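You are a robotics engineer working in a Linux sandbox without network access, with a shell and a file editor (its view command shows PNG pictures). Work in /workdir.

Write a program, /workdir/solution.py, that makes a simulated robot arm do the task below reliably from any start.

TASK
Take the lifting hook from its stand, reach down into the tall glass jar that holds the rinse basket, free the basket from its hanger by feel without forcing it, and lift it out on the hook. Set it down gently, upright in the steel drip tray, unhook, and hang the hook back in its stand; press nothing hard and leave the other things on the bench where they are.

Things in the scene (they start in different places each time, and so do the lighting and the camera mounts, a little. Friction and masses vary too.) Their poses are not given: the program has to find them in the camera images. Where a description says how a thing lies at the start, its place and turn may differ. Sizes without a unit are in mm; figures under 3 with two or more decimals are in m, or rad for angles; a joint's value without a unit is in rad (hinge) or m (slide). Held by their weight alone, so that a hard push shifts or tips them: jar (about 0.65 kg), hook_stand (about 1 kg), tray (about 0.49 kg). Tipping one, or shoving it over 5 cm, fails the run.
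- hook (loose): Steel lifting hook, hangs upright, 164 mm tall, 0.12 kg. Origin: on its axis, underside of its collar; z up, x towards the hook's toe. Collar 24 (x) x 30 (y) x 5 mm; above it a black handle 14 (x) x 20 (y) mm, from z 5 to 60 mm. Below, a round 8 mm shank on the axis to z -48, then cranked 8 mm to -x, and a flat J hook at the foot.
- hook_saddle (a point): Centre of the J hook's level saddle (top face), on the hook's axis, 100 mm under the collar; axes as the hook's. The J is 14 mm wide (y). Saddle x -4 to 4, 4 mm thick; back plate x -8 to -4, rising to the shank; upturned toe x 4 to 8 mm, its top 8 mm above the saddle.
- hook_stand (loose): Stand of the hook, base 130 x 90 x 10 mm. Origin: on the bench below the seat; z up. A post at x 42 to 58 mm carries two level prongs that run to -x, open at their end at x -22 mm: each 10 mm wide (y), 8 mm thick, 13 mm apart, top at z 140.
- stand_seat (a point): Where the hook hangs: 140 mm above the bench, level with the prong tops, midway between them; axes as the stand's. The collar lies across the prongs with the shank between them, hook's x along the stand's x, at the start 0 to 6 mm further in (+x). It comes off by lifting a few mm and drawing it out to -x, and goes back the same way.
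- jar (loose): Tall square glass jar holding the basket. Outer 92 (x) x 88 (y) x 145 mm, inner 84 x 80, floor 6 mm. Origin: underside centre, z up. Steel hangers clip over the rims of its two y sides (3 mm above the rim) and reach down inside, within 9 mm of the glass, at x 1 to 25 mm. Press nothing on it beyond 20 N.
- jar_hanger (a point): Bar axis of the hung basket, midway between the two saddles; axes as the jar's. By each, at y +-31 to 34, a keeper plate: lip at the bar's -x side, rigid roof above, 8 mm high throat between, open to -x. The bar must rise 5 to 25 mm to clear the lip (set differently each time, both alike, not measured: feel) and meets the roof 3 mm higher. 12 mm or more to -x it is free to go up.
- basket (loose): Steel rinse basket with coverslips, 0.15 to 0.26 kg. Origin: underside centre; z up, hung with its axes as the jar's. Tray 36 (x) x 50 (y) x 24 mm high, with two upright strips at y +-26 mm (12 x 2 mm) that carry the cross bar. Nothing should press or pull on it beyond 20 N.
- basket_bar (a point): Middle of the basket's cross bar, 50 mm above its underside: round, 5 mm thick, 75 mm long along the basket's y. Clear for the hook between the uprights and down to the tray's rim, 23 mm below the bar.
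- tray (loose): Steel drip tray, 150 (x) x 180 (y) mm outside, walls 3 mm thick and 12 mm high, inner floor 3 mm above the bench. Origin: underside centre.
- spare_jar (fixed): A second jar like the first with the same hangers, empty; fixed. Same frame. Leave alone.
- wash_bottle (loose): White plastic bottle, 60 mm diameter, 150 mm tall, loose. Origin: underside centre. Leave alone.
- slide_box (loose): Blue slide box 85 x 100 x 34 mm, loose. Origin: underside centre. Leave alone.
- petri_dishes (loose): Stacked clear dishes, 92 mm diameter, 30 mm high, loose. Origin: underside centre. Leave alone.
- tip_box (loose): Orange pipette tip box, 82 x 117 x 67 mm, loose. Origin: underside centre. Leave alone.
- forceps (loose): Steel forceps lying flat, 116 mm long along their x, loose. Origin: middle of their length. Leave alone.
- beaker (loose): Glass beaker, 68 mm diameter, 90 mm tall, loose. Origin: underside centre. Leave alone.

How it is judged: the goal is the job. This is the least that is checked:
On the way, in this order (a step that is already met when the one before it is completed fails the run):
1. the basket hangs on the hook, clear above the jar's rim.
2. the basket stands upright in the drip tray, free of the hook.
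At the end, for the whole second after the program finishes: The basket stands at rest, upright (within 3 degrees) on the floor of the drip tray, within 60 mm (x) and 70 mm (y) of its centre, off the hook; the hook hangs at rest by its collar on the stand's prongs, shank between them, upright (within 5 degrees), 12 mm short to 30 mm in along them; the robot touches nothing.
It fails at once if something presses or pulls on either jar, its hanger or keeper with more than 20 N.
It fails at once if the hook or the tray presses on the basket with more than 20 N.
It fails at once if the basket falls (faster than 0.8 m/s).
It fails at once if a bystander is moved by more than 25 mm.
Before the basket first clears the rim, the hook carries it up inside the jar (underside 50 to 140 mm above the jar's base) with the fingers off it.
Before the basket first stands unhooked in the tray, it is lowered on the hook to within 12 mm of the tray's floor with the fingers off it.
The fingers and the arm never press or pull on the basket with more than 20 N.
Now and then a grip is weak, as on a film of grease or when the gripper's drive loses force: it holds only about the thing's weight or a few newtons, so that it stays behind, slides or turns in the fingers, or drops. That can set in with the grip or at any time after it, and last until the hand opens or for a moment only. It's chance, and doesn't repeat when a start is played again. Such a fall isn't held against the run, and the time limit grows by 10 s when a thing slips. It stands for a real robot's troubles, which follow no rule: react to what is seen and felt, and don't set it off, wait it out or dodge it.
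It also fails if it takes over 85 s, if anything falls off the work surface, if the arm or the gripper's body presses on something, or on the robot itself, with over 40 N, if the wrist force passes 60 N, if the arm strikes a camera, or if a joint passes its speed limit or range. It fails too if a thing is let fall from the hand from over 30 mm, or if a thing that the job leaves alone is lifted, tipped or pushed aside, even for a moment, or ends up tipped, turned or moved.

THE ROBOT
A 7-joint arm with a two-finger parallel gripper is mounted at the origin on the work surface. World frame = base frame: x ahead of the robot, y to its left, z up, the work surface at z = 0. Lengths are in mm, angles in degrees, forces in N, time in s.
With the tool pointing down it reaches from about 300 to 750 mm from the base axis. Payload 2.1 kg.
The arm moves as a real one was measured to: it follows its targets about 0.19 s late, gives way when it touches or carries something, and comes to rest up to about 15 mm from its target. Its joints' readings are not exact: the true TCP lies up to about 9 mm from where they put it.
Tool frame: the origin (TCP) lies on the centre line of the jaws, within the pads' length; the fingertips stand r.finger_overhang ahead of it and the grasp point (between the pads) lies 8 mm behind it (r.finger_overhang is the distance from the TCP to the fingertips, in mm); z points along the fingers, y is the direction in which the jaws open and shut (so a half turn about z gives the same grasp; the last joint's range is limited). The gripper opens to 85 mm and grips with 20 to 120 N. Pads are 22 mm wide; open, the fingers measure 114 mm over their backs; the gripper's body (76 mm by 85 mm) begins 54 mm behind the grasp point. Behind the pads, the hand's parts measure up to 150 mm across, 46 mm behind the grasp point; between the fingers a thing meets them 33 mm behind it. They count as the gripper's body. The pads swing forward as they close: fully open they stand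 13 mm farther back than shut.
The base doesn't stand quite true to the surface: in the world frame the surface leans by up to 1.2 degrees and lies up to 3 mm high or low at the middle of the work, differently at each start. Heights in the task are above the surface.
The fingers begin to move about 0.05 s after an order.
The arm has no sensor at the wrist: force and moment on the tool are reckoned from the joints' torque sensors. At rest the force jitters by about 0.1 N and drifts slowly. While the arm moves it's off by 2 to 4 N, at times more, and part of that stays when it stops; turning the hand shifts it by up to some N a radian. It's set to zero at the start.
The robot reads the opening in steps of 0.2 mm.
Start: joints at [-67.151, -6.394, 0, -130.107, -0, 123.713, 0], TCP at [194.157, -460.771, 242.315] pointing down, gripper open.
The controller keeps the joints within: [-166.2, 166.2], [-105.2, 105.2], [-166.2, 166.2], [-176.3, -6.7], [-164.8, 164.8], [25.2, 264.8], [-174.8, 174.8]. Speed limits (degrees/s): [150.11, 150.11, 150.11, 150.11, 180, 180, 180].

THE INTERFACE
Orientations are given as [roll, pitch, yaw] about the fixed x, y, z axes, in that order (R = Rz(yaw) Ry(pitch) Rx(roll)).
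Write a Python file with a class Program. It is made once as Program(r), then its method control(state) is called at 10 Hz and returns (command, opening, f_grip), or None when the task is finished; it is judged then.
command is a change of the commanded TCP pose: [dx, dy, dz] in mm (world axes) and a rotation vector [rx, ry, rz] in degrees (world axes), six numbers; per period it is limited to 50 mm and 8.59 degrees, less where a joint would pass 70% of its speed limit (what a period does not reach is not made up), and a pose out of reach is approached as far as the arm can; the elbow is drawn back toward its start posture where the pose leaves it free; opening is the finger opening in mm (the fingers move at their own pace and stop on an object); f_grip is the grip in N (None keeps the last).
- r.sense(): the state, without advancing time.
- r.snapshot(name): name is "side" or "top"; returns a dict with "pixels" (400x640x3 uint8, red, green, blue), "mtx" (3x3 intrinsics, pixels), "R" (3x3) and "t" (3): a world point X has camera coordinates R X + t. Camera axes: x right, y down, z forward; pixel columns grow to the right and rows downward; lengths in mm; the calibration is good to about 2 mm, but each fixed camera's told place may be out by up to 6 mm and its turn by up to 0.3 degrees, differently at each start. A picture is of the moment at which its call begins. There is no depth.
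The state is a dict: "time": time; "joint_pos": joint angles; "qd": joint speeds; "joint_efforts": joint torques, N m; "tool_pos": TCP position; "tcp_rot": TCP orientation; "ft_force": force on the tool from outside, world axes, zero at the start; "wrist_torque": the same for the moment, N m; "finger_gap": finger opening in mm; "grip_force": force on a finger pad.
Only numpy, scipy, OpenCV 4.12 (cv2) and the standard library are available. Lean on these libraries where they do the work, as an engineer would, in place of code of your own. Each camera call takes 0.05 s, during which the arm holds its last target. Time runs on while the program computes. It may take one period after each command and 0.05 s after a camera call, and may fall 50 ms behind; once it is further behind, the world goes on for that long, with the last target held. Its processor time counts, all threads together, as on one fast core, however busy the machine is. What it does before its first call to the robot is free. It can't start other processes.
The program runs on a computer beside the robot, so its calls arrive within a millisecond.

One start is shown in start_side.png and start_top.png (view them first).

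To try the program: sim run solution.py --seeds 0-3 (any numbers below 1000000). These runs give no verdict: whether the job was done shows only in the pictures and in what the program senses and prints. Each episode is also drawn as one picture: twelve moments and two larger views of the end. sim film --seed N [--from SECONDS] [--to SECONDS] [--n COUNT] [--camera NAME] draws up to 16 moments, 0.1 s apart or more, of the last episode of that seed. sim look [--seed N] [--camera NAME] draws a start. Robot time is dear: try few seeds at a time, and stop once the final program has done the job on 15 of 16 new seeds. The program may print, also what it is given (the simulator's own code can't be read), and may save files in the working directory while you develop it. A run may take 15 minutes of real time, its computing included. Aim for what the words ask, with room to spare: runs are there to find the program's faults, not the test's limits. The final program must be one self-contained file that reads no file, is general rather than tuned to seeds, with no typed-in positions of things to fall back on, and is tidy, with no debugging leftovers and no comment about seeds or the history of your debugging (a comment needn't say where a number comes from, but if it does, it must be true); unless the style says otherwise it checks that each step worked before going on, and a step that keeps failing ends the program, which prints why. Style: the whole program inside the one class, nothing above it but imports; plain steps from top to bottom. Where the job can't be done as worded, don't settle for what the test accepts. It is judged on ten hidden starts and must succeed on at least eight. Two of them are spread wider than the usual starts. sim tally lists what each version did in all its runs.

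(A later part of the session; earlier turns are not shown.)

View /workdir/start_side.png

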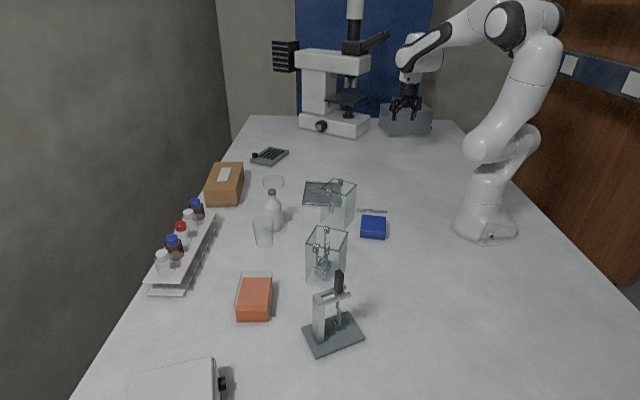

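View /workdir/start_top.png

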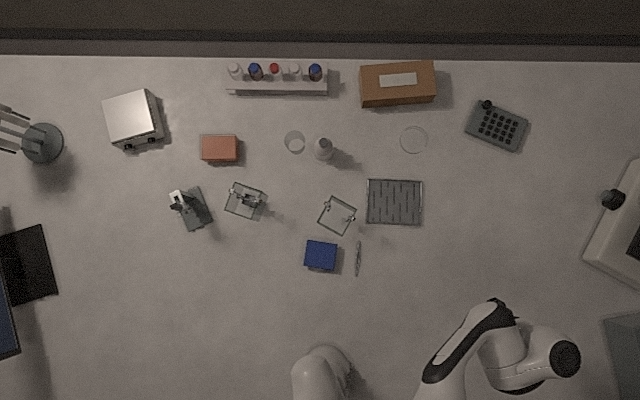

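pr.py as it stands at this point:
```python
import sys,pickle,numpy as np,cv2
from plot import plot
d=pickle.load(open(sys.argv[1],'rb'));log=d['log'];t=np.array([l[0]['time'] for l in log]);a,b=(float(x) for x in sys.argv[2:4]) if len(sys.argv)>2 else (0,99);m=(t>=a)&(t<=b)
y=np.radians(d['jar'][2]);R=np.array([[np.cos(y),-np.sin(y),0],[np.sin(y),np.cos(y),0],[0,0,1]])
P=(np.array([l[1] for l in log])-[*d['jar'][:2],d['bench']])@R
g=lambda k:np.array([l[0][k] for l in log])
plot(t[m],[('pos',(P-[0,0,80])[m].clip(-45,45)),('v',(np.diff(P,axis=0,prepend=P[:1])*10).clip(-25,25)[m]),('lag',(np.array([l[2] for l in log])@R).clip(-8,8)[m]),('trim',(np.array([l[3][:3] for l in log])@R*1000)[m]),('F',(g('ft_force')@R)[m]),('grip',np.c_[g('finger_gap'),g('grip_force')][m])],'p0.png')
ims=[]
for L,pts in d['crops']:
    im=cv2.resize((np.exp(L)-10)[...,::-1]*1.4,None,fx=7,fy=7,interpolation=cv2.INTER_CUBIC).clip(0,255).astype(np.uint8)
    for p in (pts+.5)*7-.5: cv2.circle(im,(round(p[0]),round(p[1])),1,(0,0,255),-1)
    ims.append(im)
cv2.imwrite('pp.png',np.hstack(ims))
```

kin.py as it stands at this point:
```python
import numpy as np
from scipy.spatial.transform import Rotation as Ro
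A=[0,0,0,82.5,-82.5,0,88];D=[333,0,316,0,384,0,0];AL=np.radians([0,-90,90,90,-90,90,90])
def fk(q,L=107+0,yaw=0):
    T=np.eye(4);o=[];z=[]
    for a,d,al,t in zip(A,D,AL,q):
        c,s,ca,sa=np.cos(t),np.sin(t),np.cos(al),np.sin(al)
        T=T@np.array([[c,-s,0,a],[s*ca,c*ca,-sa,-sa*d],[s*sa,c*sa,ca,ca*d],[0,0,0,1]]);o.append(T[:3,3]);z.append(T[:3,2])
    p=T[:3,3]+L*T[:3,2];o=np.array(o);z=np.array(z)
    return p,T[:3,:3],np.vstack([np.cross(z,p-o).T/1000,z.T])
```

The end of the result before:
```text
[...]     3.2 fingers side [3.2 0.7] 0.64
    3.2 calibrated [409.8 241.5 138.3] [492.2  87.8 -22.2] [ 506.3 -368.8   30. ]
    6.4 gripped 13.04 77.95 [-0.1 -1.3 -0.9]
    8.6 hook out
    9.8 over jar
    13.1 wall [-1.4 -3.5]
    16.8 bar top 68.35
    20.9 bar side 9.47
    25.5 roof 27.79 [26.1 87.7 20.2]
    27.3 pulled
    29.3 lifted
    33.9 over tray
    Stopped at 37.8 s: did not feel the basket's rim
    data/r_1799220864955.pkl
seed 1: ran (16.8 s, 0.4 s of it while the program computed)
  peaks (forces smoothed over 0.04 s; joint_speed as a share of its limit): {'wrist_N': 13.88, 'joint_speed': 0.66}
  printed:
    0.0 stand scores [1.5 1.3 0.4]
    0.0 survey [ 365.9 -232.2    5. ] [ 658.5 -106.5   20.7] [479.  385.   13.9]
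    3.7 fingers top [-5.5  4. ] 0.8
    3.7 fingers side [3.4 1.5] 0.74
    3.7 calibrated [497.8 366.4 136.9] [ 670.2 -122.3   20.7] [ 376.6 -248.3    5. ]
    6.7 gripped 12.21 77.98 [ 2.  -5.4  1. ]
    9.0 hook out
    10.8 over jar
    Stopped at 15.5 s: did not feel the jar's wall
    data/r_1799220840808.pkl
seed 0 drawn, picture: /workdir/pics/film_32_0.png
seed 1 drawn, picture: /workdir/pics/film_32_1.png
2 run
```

```bash
cd /workdir; python3 pr.py data/r_1799220840808.pkl; cp p0.png p1.png; cp pp.png pp1.png; python3 pr.py data/r_1799220864955.pkl; python3 -c "
import cv2,numpy as np
cv2.imwrite('pp.png',np.vstack([cv2.imread('pp.png'),cv2.imread('pp1.png')]))"
```

View /workdir/p0.png

View /workdir/p1.png

View /workdir/pp.png

View /workdir/pics/film_32_0.png

View /workdir/pics/film_32_1.png

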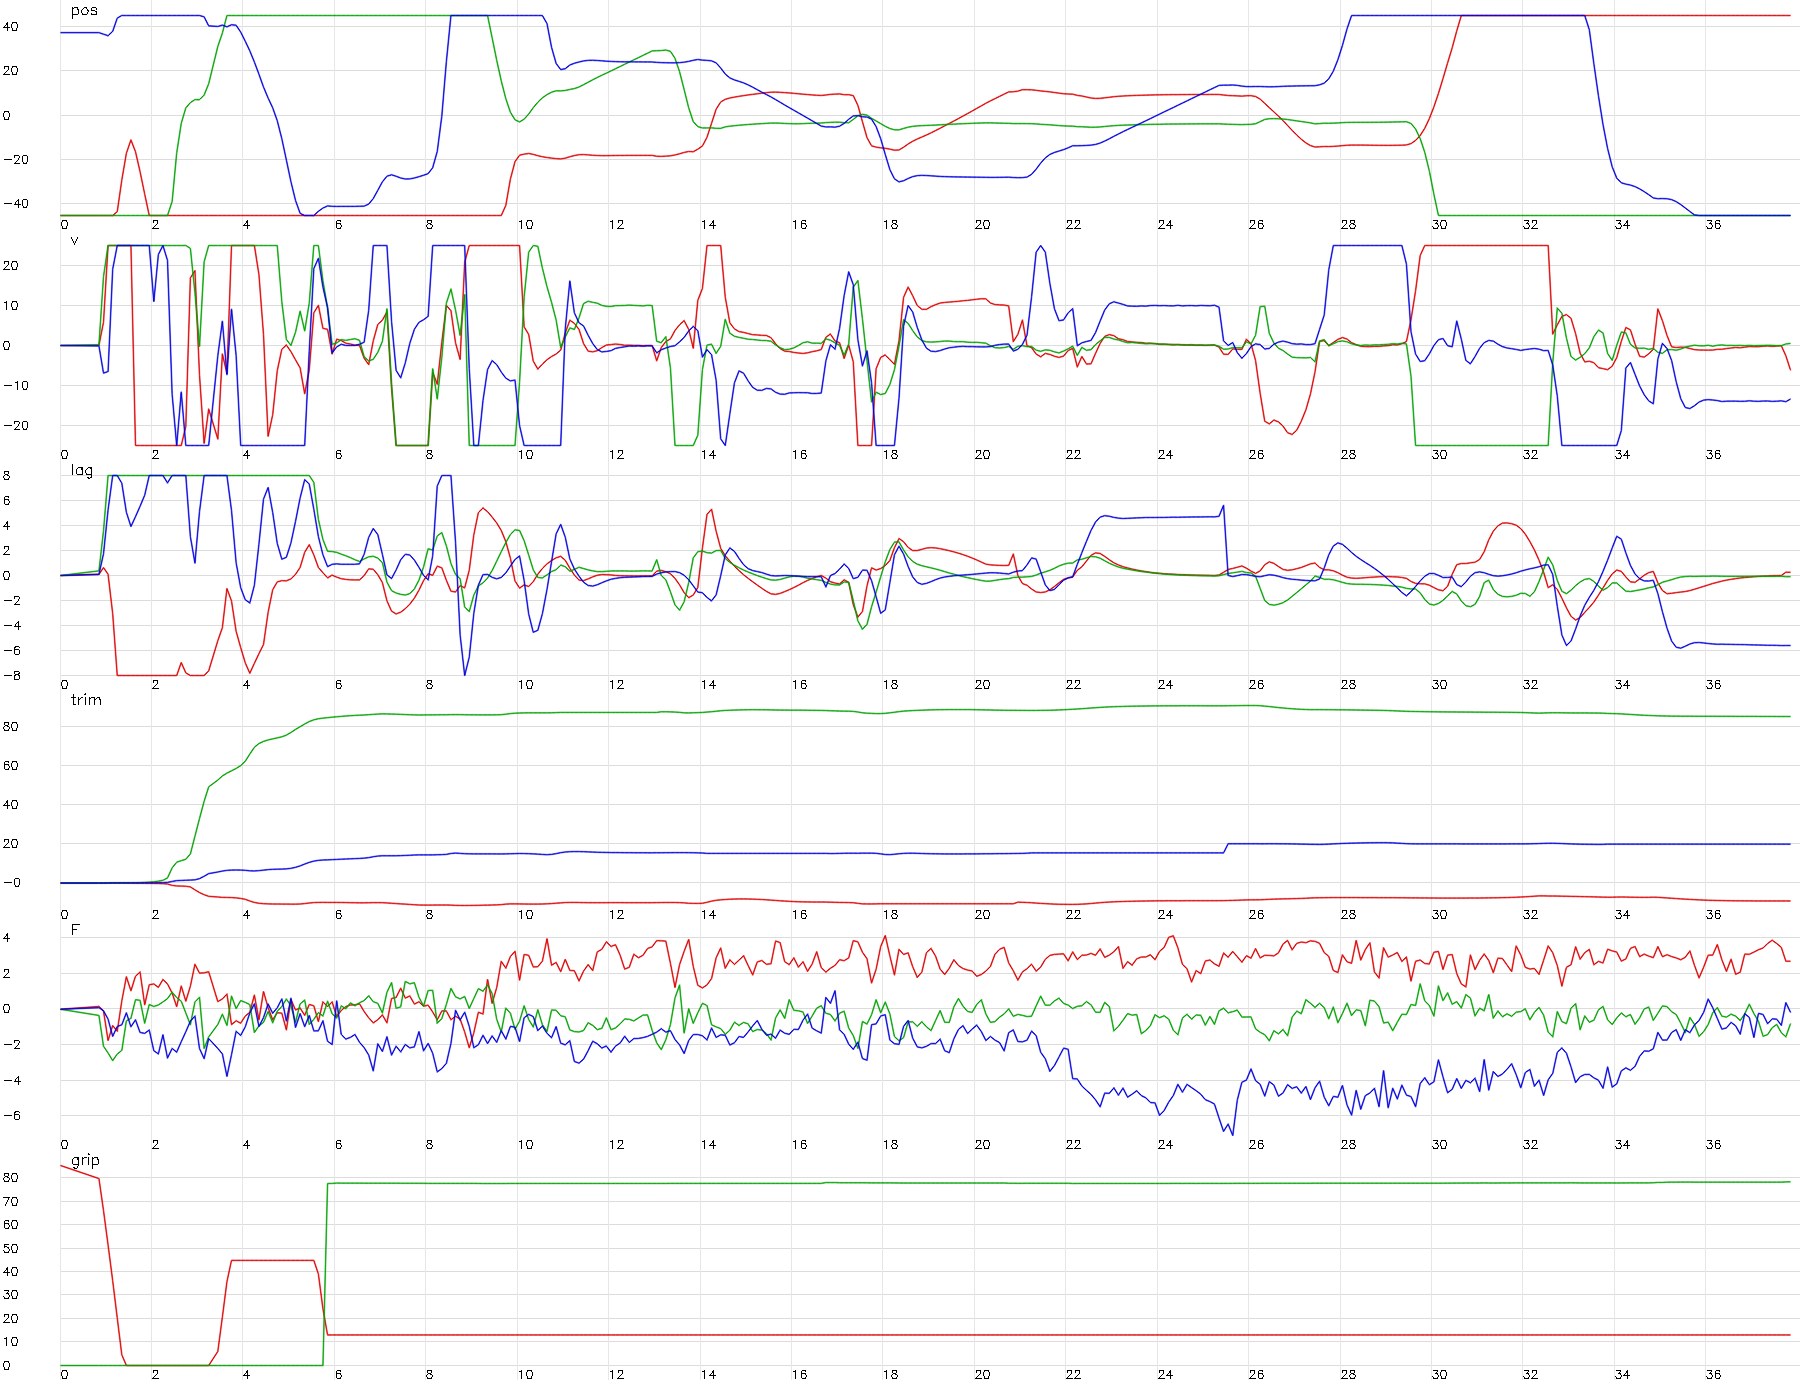

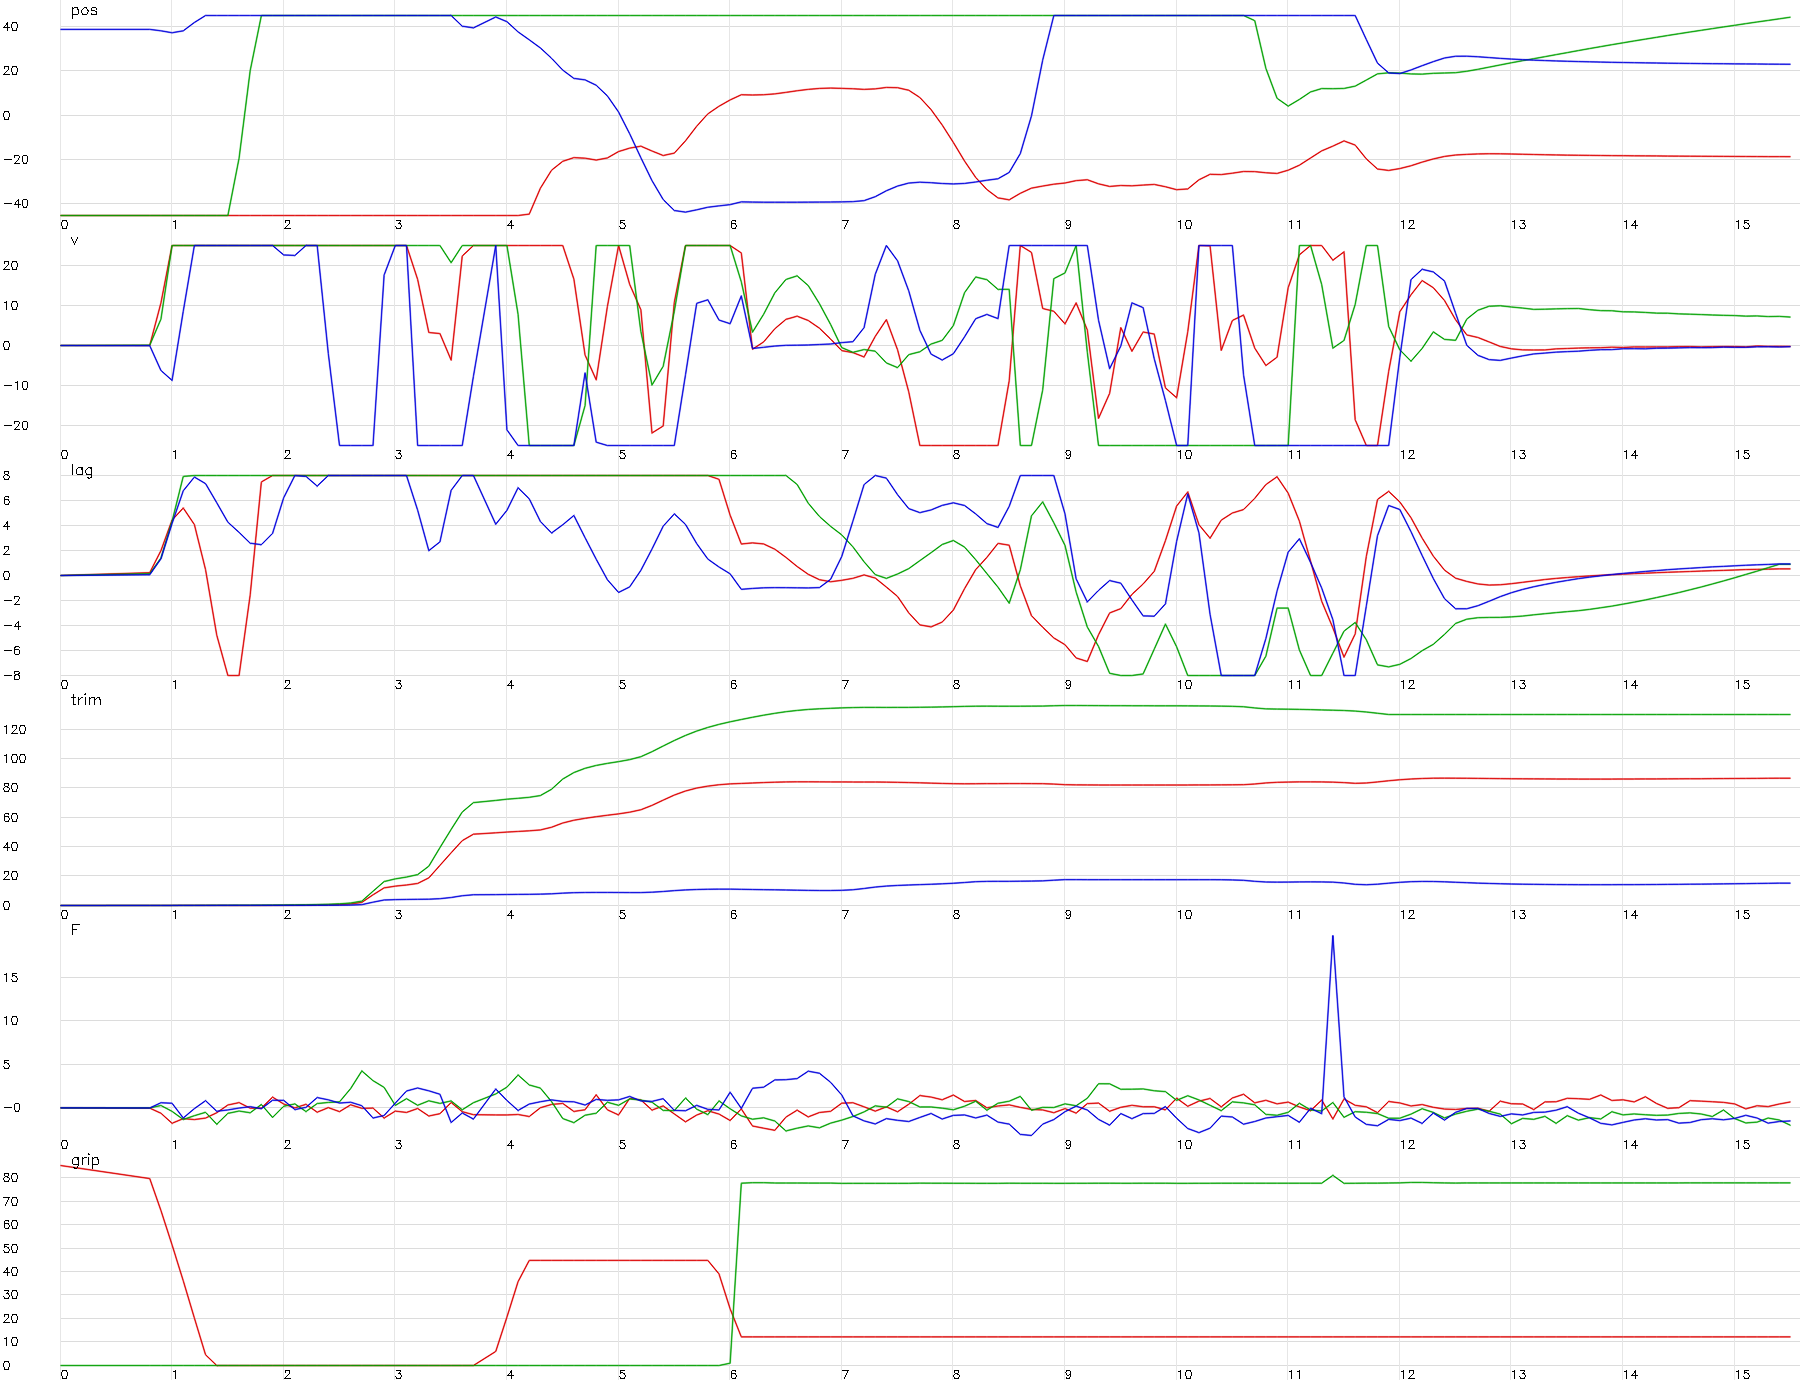

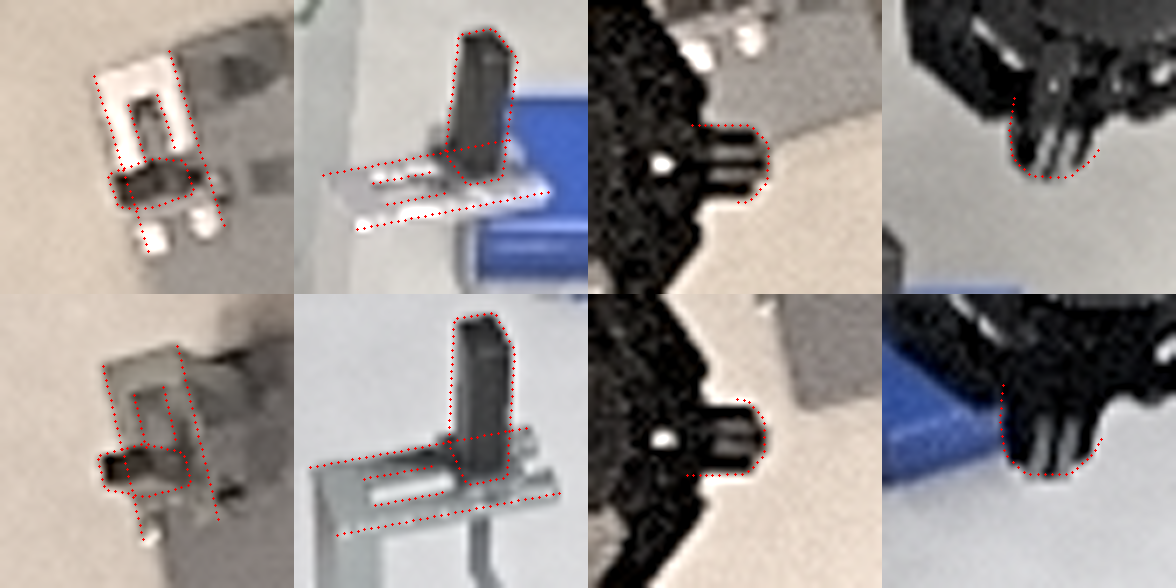

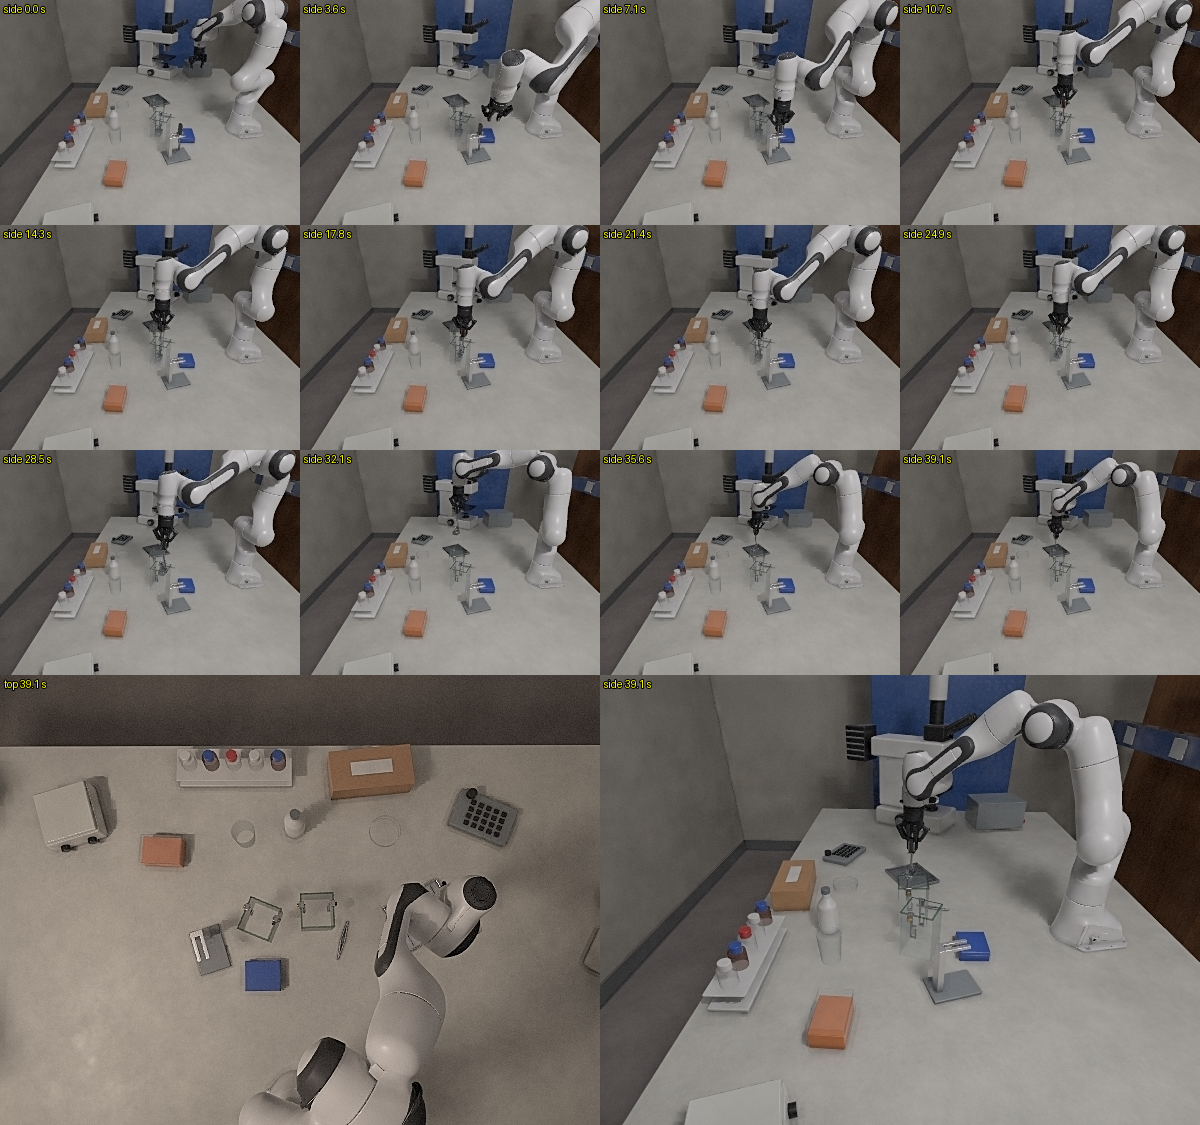

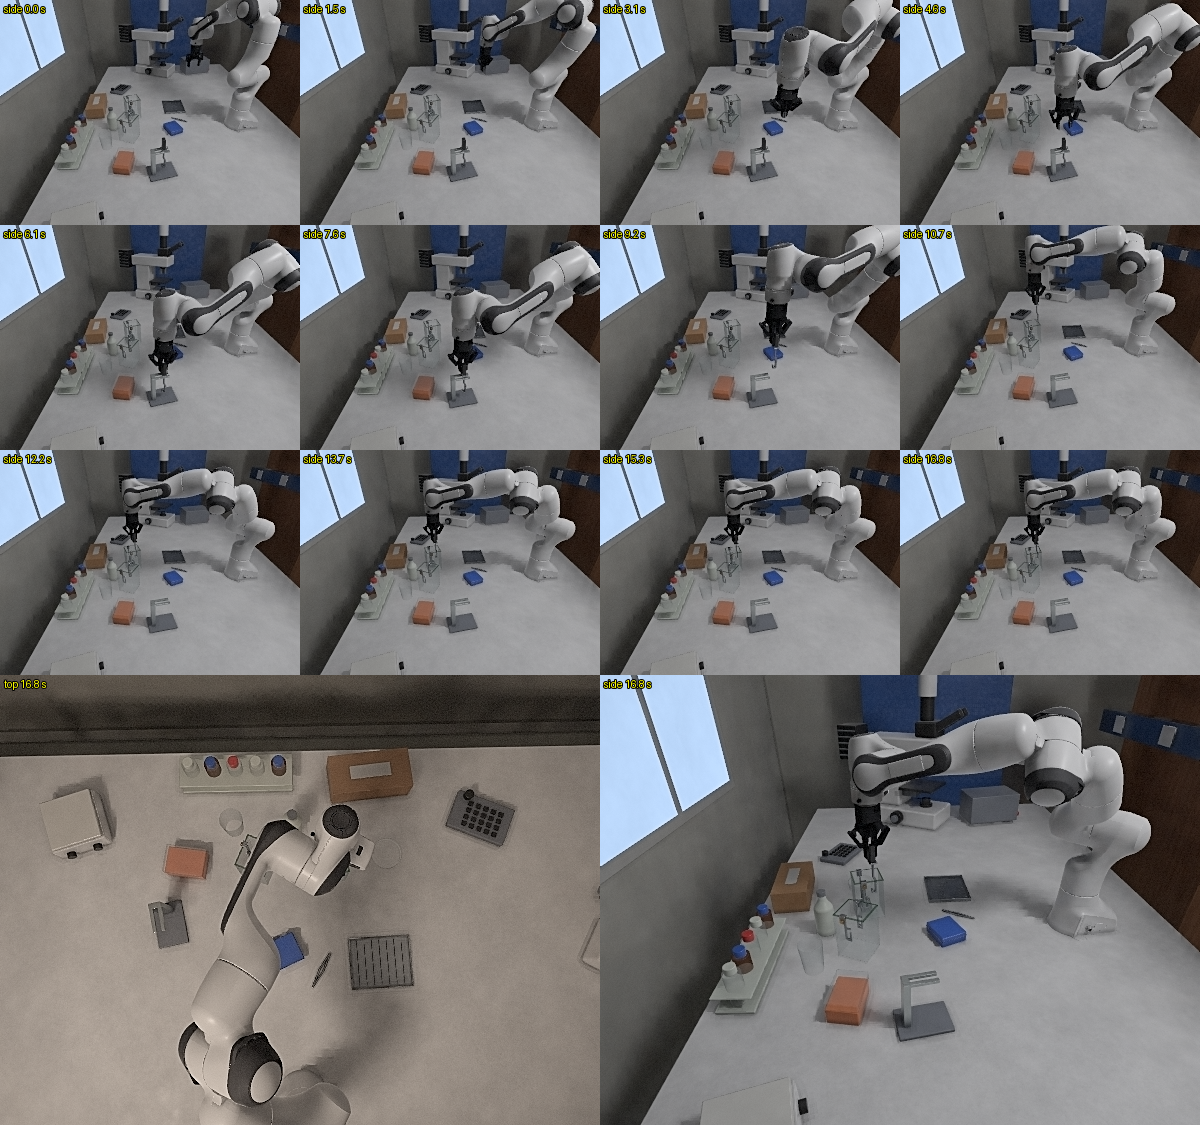

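```bash
cd /workdir; sim film --seed 1 --from 6 --to 12.5 --n 4 --camera side; python3 -c "
import pickle,numpy as np
np.set_printoptions(precision=1,suppress=True,linewidth=200)
d=pickle.load(open('data/r_1799220840808.pkl','rb'))
for l in d['log'][25:125:3]: print(round(l[0]['time'],1),l[1],l[4],l[0]['tcp_rot'],l[0]['joint_pos'],l[0]['ft_force'])
"
```

```text
picture: /workdir/pics/part_0_1.png
3.2 [411.8 296.2 169.3] [439.  427.1 132.1] [178.9 -15.8 -89.2] [ -64.9  -18.4  101.5 -108.2    5.9  101.7  123.3] [-0.2  0.3  2.3]
3.5 [408.8 304.8 124.9] [439.  427.1 125.4] [179.1 -17.2 -89.3] [ -67.8  -25.8  104.6 -110.1   11.9  105.4  121.1] [ 0.3  1.  -1.7]
3.9 [422.7 345.6 121.2] [450.7 415.1 119.7] [-179.7  -17.7  -89.8] [ -73.9  -34.2  109.3 -101.3   18.   102.   120.2] [-1.3  1.2  2.2]
4.2 [444.5 348.6 110.9] [486.2 378.4 102.5] [-179.8  -14.4  -85.8] [ -74.7  -35.4  107.9 -102.9   21.8  106.   112.7] [-1.9  2.1  0.4]
4.5 [486.1 305.8  97.3] [497.8 366.4  94.8] [-179.9   -5.4  -78.6] [ -77.1  -29.3  104.3 -112.4   25.9  116.1   95. ] [ 0.9 -1.   0.7]
4.8 [488.1 302.1  90.4] [497.8 366.4  71.8] [179.3  -0.4 -76.3] [ -80.   -26.2  105.3 -114.6   28.5  118.    88.6] [ 1.6 -0.   1. ]
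5.1 [484.1 327.8  68.6] [497.8 366.4  44.4] [-179.9    0.4  -75.5] [ -80.8  -29.   108.3 -114.8   32.6  120.4   87.5] [0.6 1.3 1.3]
5.4 [481.4 325.5  39. ] [497.8 366.4  36.9] [179.1  -0.3 -75.7] [ -83.1  -32.9  110.9 -115.    36.3  121.1   85.6] [ 0.3 -0.2  1.1]
5.7 [491.  337.3  34.4] [497.8 366.4  36.9] [179.9  -0.3 -75.7] [ -84.4  -35.3  112.  -112.9   38.4  121.1   85.3] [-0.7 -0.4  0.3]
6.0 [498.5 351.   36.7] [497.8 366.4  36.9] [-179.3   -0.2  -75.5] [ -84.7  -37.1  112.2 -110.8   39.9  120.5   85.3] [-1.3 -0.6  1.8]
6.3 [499.7 354.3  37.8] [497.8 366.4  36.9] [-179.7   -0.2  -75.6] [ -85.3  -38.2  112.2 -109.3   40.6  119.    85.3] [-1.8 -1.9  2.4]
6.6 [499.7 359.3  37.8] [497.8 366.4  36.9] [-179.8   -0.   -75.6] [ -85.5  -39.   112.2 -108.4   41.4  118.3   85.3] [ 0.6 -2.3  3.4]
6.9 [499.8 362.6  37.9] [498.8 363.7  44.4] [-179.9    0.1  -75.7] [ -85.5  -39.7  112.  -107.8   42.   117.7   85.3] [ 0.2 -1.8  2.9]
7.2 [499.3 362.1  38.5] [499.8 361.   51.9] [179.8   0.  -75.9] [ -85.5  -40.2  111.7 -107.4   42.4  116.9   85.3] [ 0.3 -0.4 -1.5]
7.5 [500.5 361.3  45.1] [489.7 358.5  51.9] [179.8   0.1 -76.1] [ -85.1  -40.3  110.7 -107.    42.4  116.    85.3] [-0.8  0.8 -1.4]
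7.8 [491.3 357.5  46.6] [469.6 353.5  51.9] [179.7  -0.5 -76. ] [ -82.5  -40.3  108.7 -108.7   42.5  115.9   85.3] [ 1.1  0.5 -0.7]
8.1 [469.  351.1  46.3] [454.5 349.7  51.9] [179.1  -1.2 -75.7] [ -77.4  -39.9  105.3 -112.4   42.5  115.9   85.3] [ 0.6  0.4 -0.8]
8.4 [451.8 349.7  48.4] [453.2 349.4  77.6] [179.1  -0.5 -75.7] [ -73.1  -38.3  102.7 -115.9   42.5  116.9   85.3] [ 0.   0.6 -1.6]
8.7 [457.9 346.1  76.7] [453.2 349.4 156.1] [-179.6   -1.2  -76.1] [ -70.2  -36.7   98.9 -115.5   39.5  115.9   87.3] [-0.1 -0.3 -3.2]
9.0 [459.2 349.1 156.5] [455.  345.2 181.8] [-179.    -1.3  -76.1] [ -65.1  -32.8   90.9 -109.9   33.2  108.1   91. ] [-0.2  0.4 -0.4]
9.3 [460.3 345.2 182.6] [478.5 289.1 181.2] [-179.3    0.5  -76.2] [ -64.1  -29.    88.7 -108.5   30.7  106.3   91.7] [-0.5  2.8 -1.3]
9.6 [481.8 286.  183. ] [520.5 188.7 180.2] [-179.6    0.1  -76.1] [ -65.2  -26.2   85.4 -111.2   27.5  107.4   87.1] [-0.5  2.1 -1.2]
9.9 [523.2 175.3 182.3] [569.9  70.7 178.9] [179.9  -0.3 -74.9] [ -73.3  -19.8   84.4 -112.8   20.7  109.6   78.4] [-0.9  1.7  0.2]
10.2 [567.7  66.7 175.4] [615.6 -38.5 177.8] [-179.7    1.5  -72.9] [ -98.   -15.5   97.8 -109.7   18.1  110.7   66.3] [ 0.4  1.1 -2.9]
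10.5 [610.4 -37.7 190.2] [ 646.5 -112.3  177. ] [-178.3    1.8  -71.9] [-122.2  -22.3  107.5 -100.    24.7  106.    51.5] [ 0.8  1.1 -1.1]
10.8 [ 638.6 -111.6  182. ] [ 653.2 -128.3  174.2] [-179.2    1.1  -71. ] [-138.1  -32.5  112.2  -89.5   31.8  101.    41.9] [ 1.1 -0.4 -1.2]
11.1 [ 646.7 -123.5  167.4] [ 651.6 -124.   145.2] [179.8   1.  -70. ] [-141.2  -37.1  112.4  -86.5   35.    99.6   39.1] [-0.1  0.5 -1.7]
11.4 [ 653.  -115.9  143.5] [ 649.7 -118.9  110.4] [-180.     0.8  -69.4] [-140.1  -39.6  112.   -88.    37.7  101.7   37.8] [-1.4  0.1 19.9]
11.7 [ 646.3 -114.3  111. ] [ 649.1 -117.5  100.9] [179.4   0.8 -69.5] [-138.5  -41.8  111.6  -91.6   40.   104.3   36.3] [ 0.3 -0.4 -1.9]
12.0 [ 641.1 -112.9   95.7] [ 648.8 -116.5  100.9] [178.4   1.  -69.4] [-138.1  -43.4  111.4  -92.4   41.1  104.6   35.8] [ 1.  -0.9 -1.5]
12.3 [ 645.2 -111.5  101.1] [ 647.7 -113.7  100.9] [179.2   0.8 -69.3] [-137.5  -43.4  110.5  -92.4   41.8  104.6   35.5] [ 0.2 -0.5 -0.6]
12.6 [ 646.8 -109.9  103.5] [ 646.6 -110.9  100.9] [179.5   0.3 -69.2] [-136.4  -43.5  109.6  -92.9   42.1  105.    35.4] [ 0.1 -0.4 -0.1]
12.9 [ 646.  -107.1  102.5] [ 645.6 -108.1  100.9] [179.7   0.1 -69.2] [-135.3  -43.7  108.9  -93.7   42.5  105.4   35.3] [ 1.  -0.4 -1. ]
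13.2 [ 644.7 -104.6  101.8] [ 644.5 -105.3  100.9] [179.8  -0.  -69.2] [-134.4  -43.7  108.4  -94.5   42.8  105.8   35.3] [ 0.3 -1.3 -0.5]
```

```bash
cd /workdir; cat > id4.py <<'E'
import pickle,glob,numpy as np
from kin import *
np.set_printoptions(precision=3,suppress=True,linewidth=170)
q0=np.radians([-67.151,-6.394,0,-130.107,0,123.713,0])
Q=[]
for f in glob.glob('data/r_*'): Q.append([l[0] for l in pickle.load(open(f,'rb'))['log']])
Q.append([l[0] for l in pickle.load(open(glob.glob('data/e_*')[0],'rb'))[0]])
Q.append([l[0] for l in pickle.load(open(sorted(glob.glob('data/s_*'))[-1],'rb'))])
X=[];y=[];qs=[]
for S in Q:
    q=np.radians([s['joint_pos'] for s in S]);t=np.array([s['time'] for s in S]);r=[];yy=[]
    for k in range(1,len(q)-1):
        qm=(q[k]+q[k+1])/2;J=fk(qm,269.4)[2];n=np.linalg.svd(J)[2][-1];n=n*np.sign(n[0]-n[2]);dq=q[k+1]-q[k];p=dq-n*(n@dq)
        r.append(np.r_[n*(q0-qm),(n*p)[:6]]);yy.append(n@dq);qs.append(qm)
    r=np.array(r);yy=np.array(yy);K=np.ones(5)/5
    X.append(np.array([np.convolve(c,K,'same') for c in r.T]).T);y.append(np.convolve(yy,K,'same'))
X=np.vstack(X);y=np.concatenate(y)
for cols in ([2],[2,4],range(7),range(13)):
    cols=list(cols);B=np.linalg.lstsq(X[:,cols],y,rcond=None)[0];print(cols,B,np.degrees((y-X[:,cols]@B).std()),np.degrees(y.std()))
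for S in Q[:2]:
  print(np.array([s['joint_pos'] for s in S])[0:44:3].round(0))
E
python3 id4.py
```

```text
[2] [0.021] 0.40954658439780184 0.47952467943911115
[2, 4] [0.058 0.122] 0.22066040084789296 0.47952467943911115
[0, 1, 2, 3, 4, 5, 6] [-0.     0.049  0.056  0.115  0.061  0.07  -0.003] 0.1751224199961782 0.47952467943911115
[0, 1, 2, 3, 4, 5, 6, 7, 8, 9, 10, 11, 12] [-0.     0.062  0.062  0.306  0.06   0.026 -0.002  0.072 -0.258  0.061 -8.192 -0.114  1.466] 0.1397970601585262 0.47952467943911115
[[ -67.   -6.    0. -130.    0.  124.    0.]
 [ -67.   -7.    1. -131.    0.  124.    2.]
 [ -61.  -17.    8. -139.    2.  124.   15.]
 [ -52.  -32.   21. -147.    6.  122.   37.]
 [ -41.  -43.   35. -149.   10.  116.   62.]
 [ -32.  -46.   49. -143.   13.  108.   87.]
 [ -30.  -41.   60. -135.   12.  102.  105.]
 [ -30.  -35.   64. -132.    9.  103.  113.]
 [ -29.  -27.   67. -135.    5.  109.  120.]
 [ -29.  -20.   68. -132.   -0.  109.  125.]
 [ -22.  -18.   59. -133.    1.  114.  119.]
 [ -14.  -18.   44. -138.    7.  123.  101.]
 [  -9.  -14.   36. -139.   10.  127.   93.]
 [  -5.  -11.   34. -139.    8.  130.   94.]
 [  -2.   -7.   31. -141.    6.  135.   96.]]
[[ -67.   -6.    0. -130.    0.  124.   -0.]
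 [ -67.   -7.    1. -131.    0.  124.    1.]
 [ -63.  -13.    6. -136.    1.  124.   11.]
 [ -55.  -26.   16. -144.    5.  122.   29.]
 [ -45.  -37.   28. -147.   11.  117.   50.]
 [ -36.  -39.   41. -143.   13.  113.   75.]
 [ -33.  -32.   57. -131.   12.  109.   99.]
 [ -47.  -17.   84. -118.    1.  104.  122.]
 [ -63.  -17.  100. -109.    4.  102.  124.]
 [ -67.  -23.  104. -109.   10.  104.  122.]
 [ -71.  -30.  107. -107.   15.  105.  121.]
 [ -75.  -36.  109. -101.   20.  103.  117.]
 [ -76.  -32.  105. -109.   25.  113.  101.]
 [ -80.  -26.  105. -115.   28.  118.   89.]
 [ -80.  -28.  107. -115.   31.  120.   88.]]
```

```bash
cd /workdir; cat > id5.py <<'E'
from kin import *
np.set_printoptions(precision=0,suppress=True,linewidth=170)
q0=np.radians([-67.151,-6.394,0,-130.107,0,123.713,0]);W=np.array([0,1,1,1,1,1,0])*.06
def go(q,p1,R1,T,rmid,L=269.4):
    p0,R0,_=fk(q,L);rv=Ro.from_matrix(R1@R0.T).as_rotvec();n=int(T*10);m=0;v=0;pl=p0
    cyl=lambda p:np.array([np.hypot(*p[:2]),np.arctan2(p[1],p[0]),p[2]]);a0,a1=cyl(p0),cyl(np.array(p1,float))
    for a in np.arange(1,n+1)/n:
        a=a*a*(3-2*a);c=a0+a*(a1-a0);c[0]+=4*a*(1-a)*max(0,rmid-(a0[0]+a1[0])/2);p=np.array([c[0]*np.cos(c[1]),c[0]*np.sin(c[1]),c[2]]);R=Ro.from_rotvec(a*rv).as_matrix()@R0
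        J=fk(q,L)[2];q=q+(np.eye(7)-np.linalg.pinv(J)@J)@(W*(q0-q))
        for k in range(3):
            pp,Rc,J=fk(q,L);q=q+np.linalg.pinv(J)@np.r_[(p-pp)/1000,Ro.from_matrix(R@Rc.T).as_rotvec()]
        m=max(m,abs(q[2]));v=max(v,np.linalg.norm(p-pl));pl=p
    return q,np.degrees([m,q[2]]),round(v)
E=lambda y,t=0:(Ro.from_euler('x',-t,degrees=True)*Ro.from_euler('xyz',[180,0,y],degrees=True)).as_matrix()
for goal in ([400,280,250],[480,450,250],[350,400,250],[580,260,250]):
  for T in (4,5):
    for rm in (0,600,660):
        q,m,v=go(q0,[*goal[:2],300],E(-90,24),T,rm);q,m2,_=go(q,goal,E(-90,24),1,0);q,m3,_=go(q,np.array(goal)+[0,-30,-80],E(-65),2,0)
        print(goal,T,rm,m,v,m2,m3)
for tray,st in (([340,-280,310],[340,350,310]),([500,-430,310],[450,450,310]),([380,-220,310],[340,240,310])):
  for T in (3,4):
    for rm in (0,600):
        q=go(q0,tray,E(-90),8,0)[0];q=go(q,tray,E(-90),8,0)[0];q,m,v=go(q,st,E(-60),T,rm);print(tray,st,T,rm,m,v,go(q,np.array(st)-[0,0,130],E(-60),2,0)[1])
E
python3 id5.py
```

```text
[400, 280, 250] 4 0 [48. 43.] 33 [41. 31.] [30. 11.]
[400, 280, 250] 4 600 [29. 27.] 40 [26. 19.] [18.  5.]
[400, 280, 250] 4 660 [21. 19.] 44 [19. 14.] [13.  2.]
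[400, 280, 250] 5 0 [43. 37.] 26 [36. 27.] [26.  9.]
[400, 280, 250] 5 600 [26. 23.] 32 [22. 16.] [16.  3.]
[400, 280, 250] 5 660 [18. 16.] 35 [16. 12.] [11.  1.]
[480, 450, 250] 4 0 [30. 13.] 43 [12.  3.] [3. 3.]
[480, 450, 250] 4 600 [27. 11.] 44 [10.  2.] [3. 3.]
[480, 450, 250] 4 660 [19.  6.] 48 [ 5. -1.] [2. 2.]
[480, 450, 250] 5 0 [28.  9.] 34 [8. 1.] [3. 2.]
[480, 450, 250] 5 600 [25.  7.] 35 [6. 0.] [2. 2.]
[480, 450, 250] 5 660 [17.  3.] 39 [ 2. -2.] [3. 1.]
[350, 400, 250] 4 0 [45. 35.] 39 [34. 22.] [21.  9.]
[350, 400, 250] 4 600 [29. 24.] 46 [23. 15.] [14.  6.]
[350, 400, 250] 4 660 [20. 17.] 50 [16. 11.] [10.  3.]
[350, 400, 250] 5 0 [41. 30.] 31 [29. 19.] [18.  8.]
[350, 400, 250] 5 600 [26. 20.] 36 [19. 12.] [12.  4.]
[350, 400, 250] 5 660 [17. 14.] 40 [13.  8.] [8. 2.]
[580, 260, 250] 4 0 [29. 17.] 35 [16.  7.] [6. 5.]
[580, 260, 250] 4 600 [24. 14.] 36 [13.  5.] [5. 4.]
[580, 260, 250] 4 660 [16.  8.] 40 [7. 2.] [2. 2.]
[580, 260, 250] 5 0 [26. 13.] 28 [12.  5.] [4. 4.]
[580, 260, 250] 5 600 [22. 10.] 29 [9. 3.] [3. 3.]
[580, 260, 250] 5 660 [14.  5.] 32 [ 5. -0.] [2. 2.]
[340, -280, 310] [340, 350, 310] 3 0 [33. 31.] 35 [30. 19.]
[340, -280, 310] [340, 350, 310] 3 600 [28. 26.] 45 [25. 15.]
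[340, -280, 310] [340, 350, 310] 4 0 [29. 27.] 26 [27. 16.]
[340, -280, 310] [340, 350, 310] 4 600 [25. 23.] 34 [22. 13.]
[500, -430, 310] [450, 450, 310] 3 0 [21. 20.] 48 [19.  9.]
[500, -430, 310] [450, 450, 310] 3 600 [21. 20.] 48 [19.  9.]
[500, -430, 310] [450, 450, 310] 4 0 [19. 17.] 36 [16.  7.]
[500, -430, 310] [450, 450, 310] 4 600 [19. 17.] 36 [16.  7.]
[380, -220, 310] [340, 240, 310] 3 0 [22. 21.] 24 [20. 13.]
[380, -220, 310] [340, 240, 310] 3 600 [21. 18.] 34 [18. 11.]
[380, -220, 310] [340, 240, 310] 4 0 [20. 18.] 18 [18. 11.]
[380, -220, 310] [340, 240, 310] 4 600 [19. 16.] 26 [16. 10.]
```

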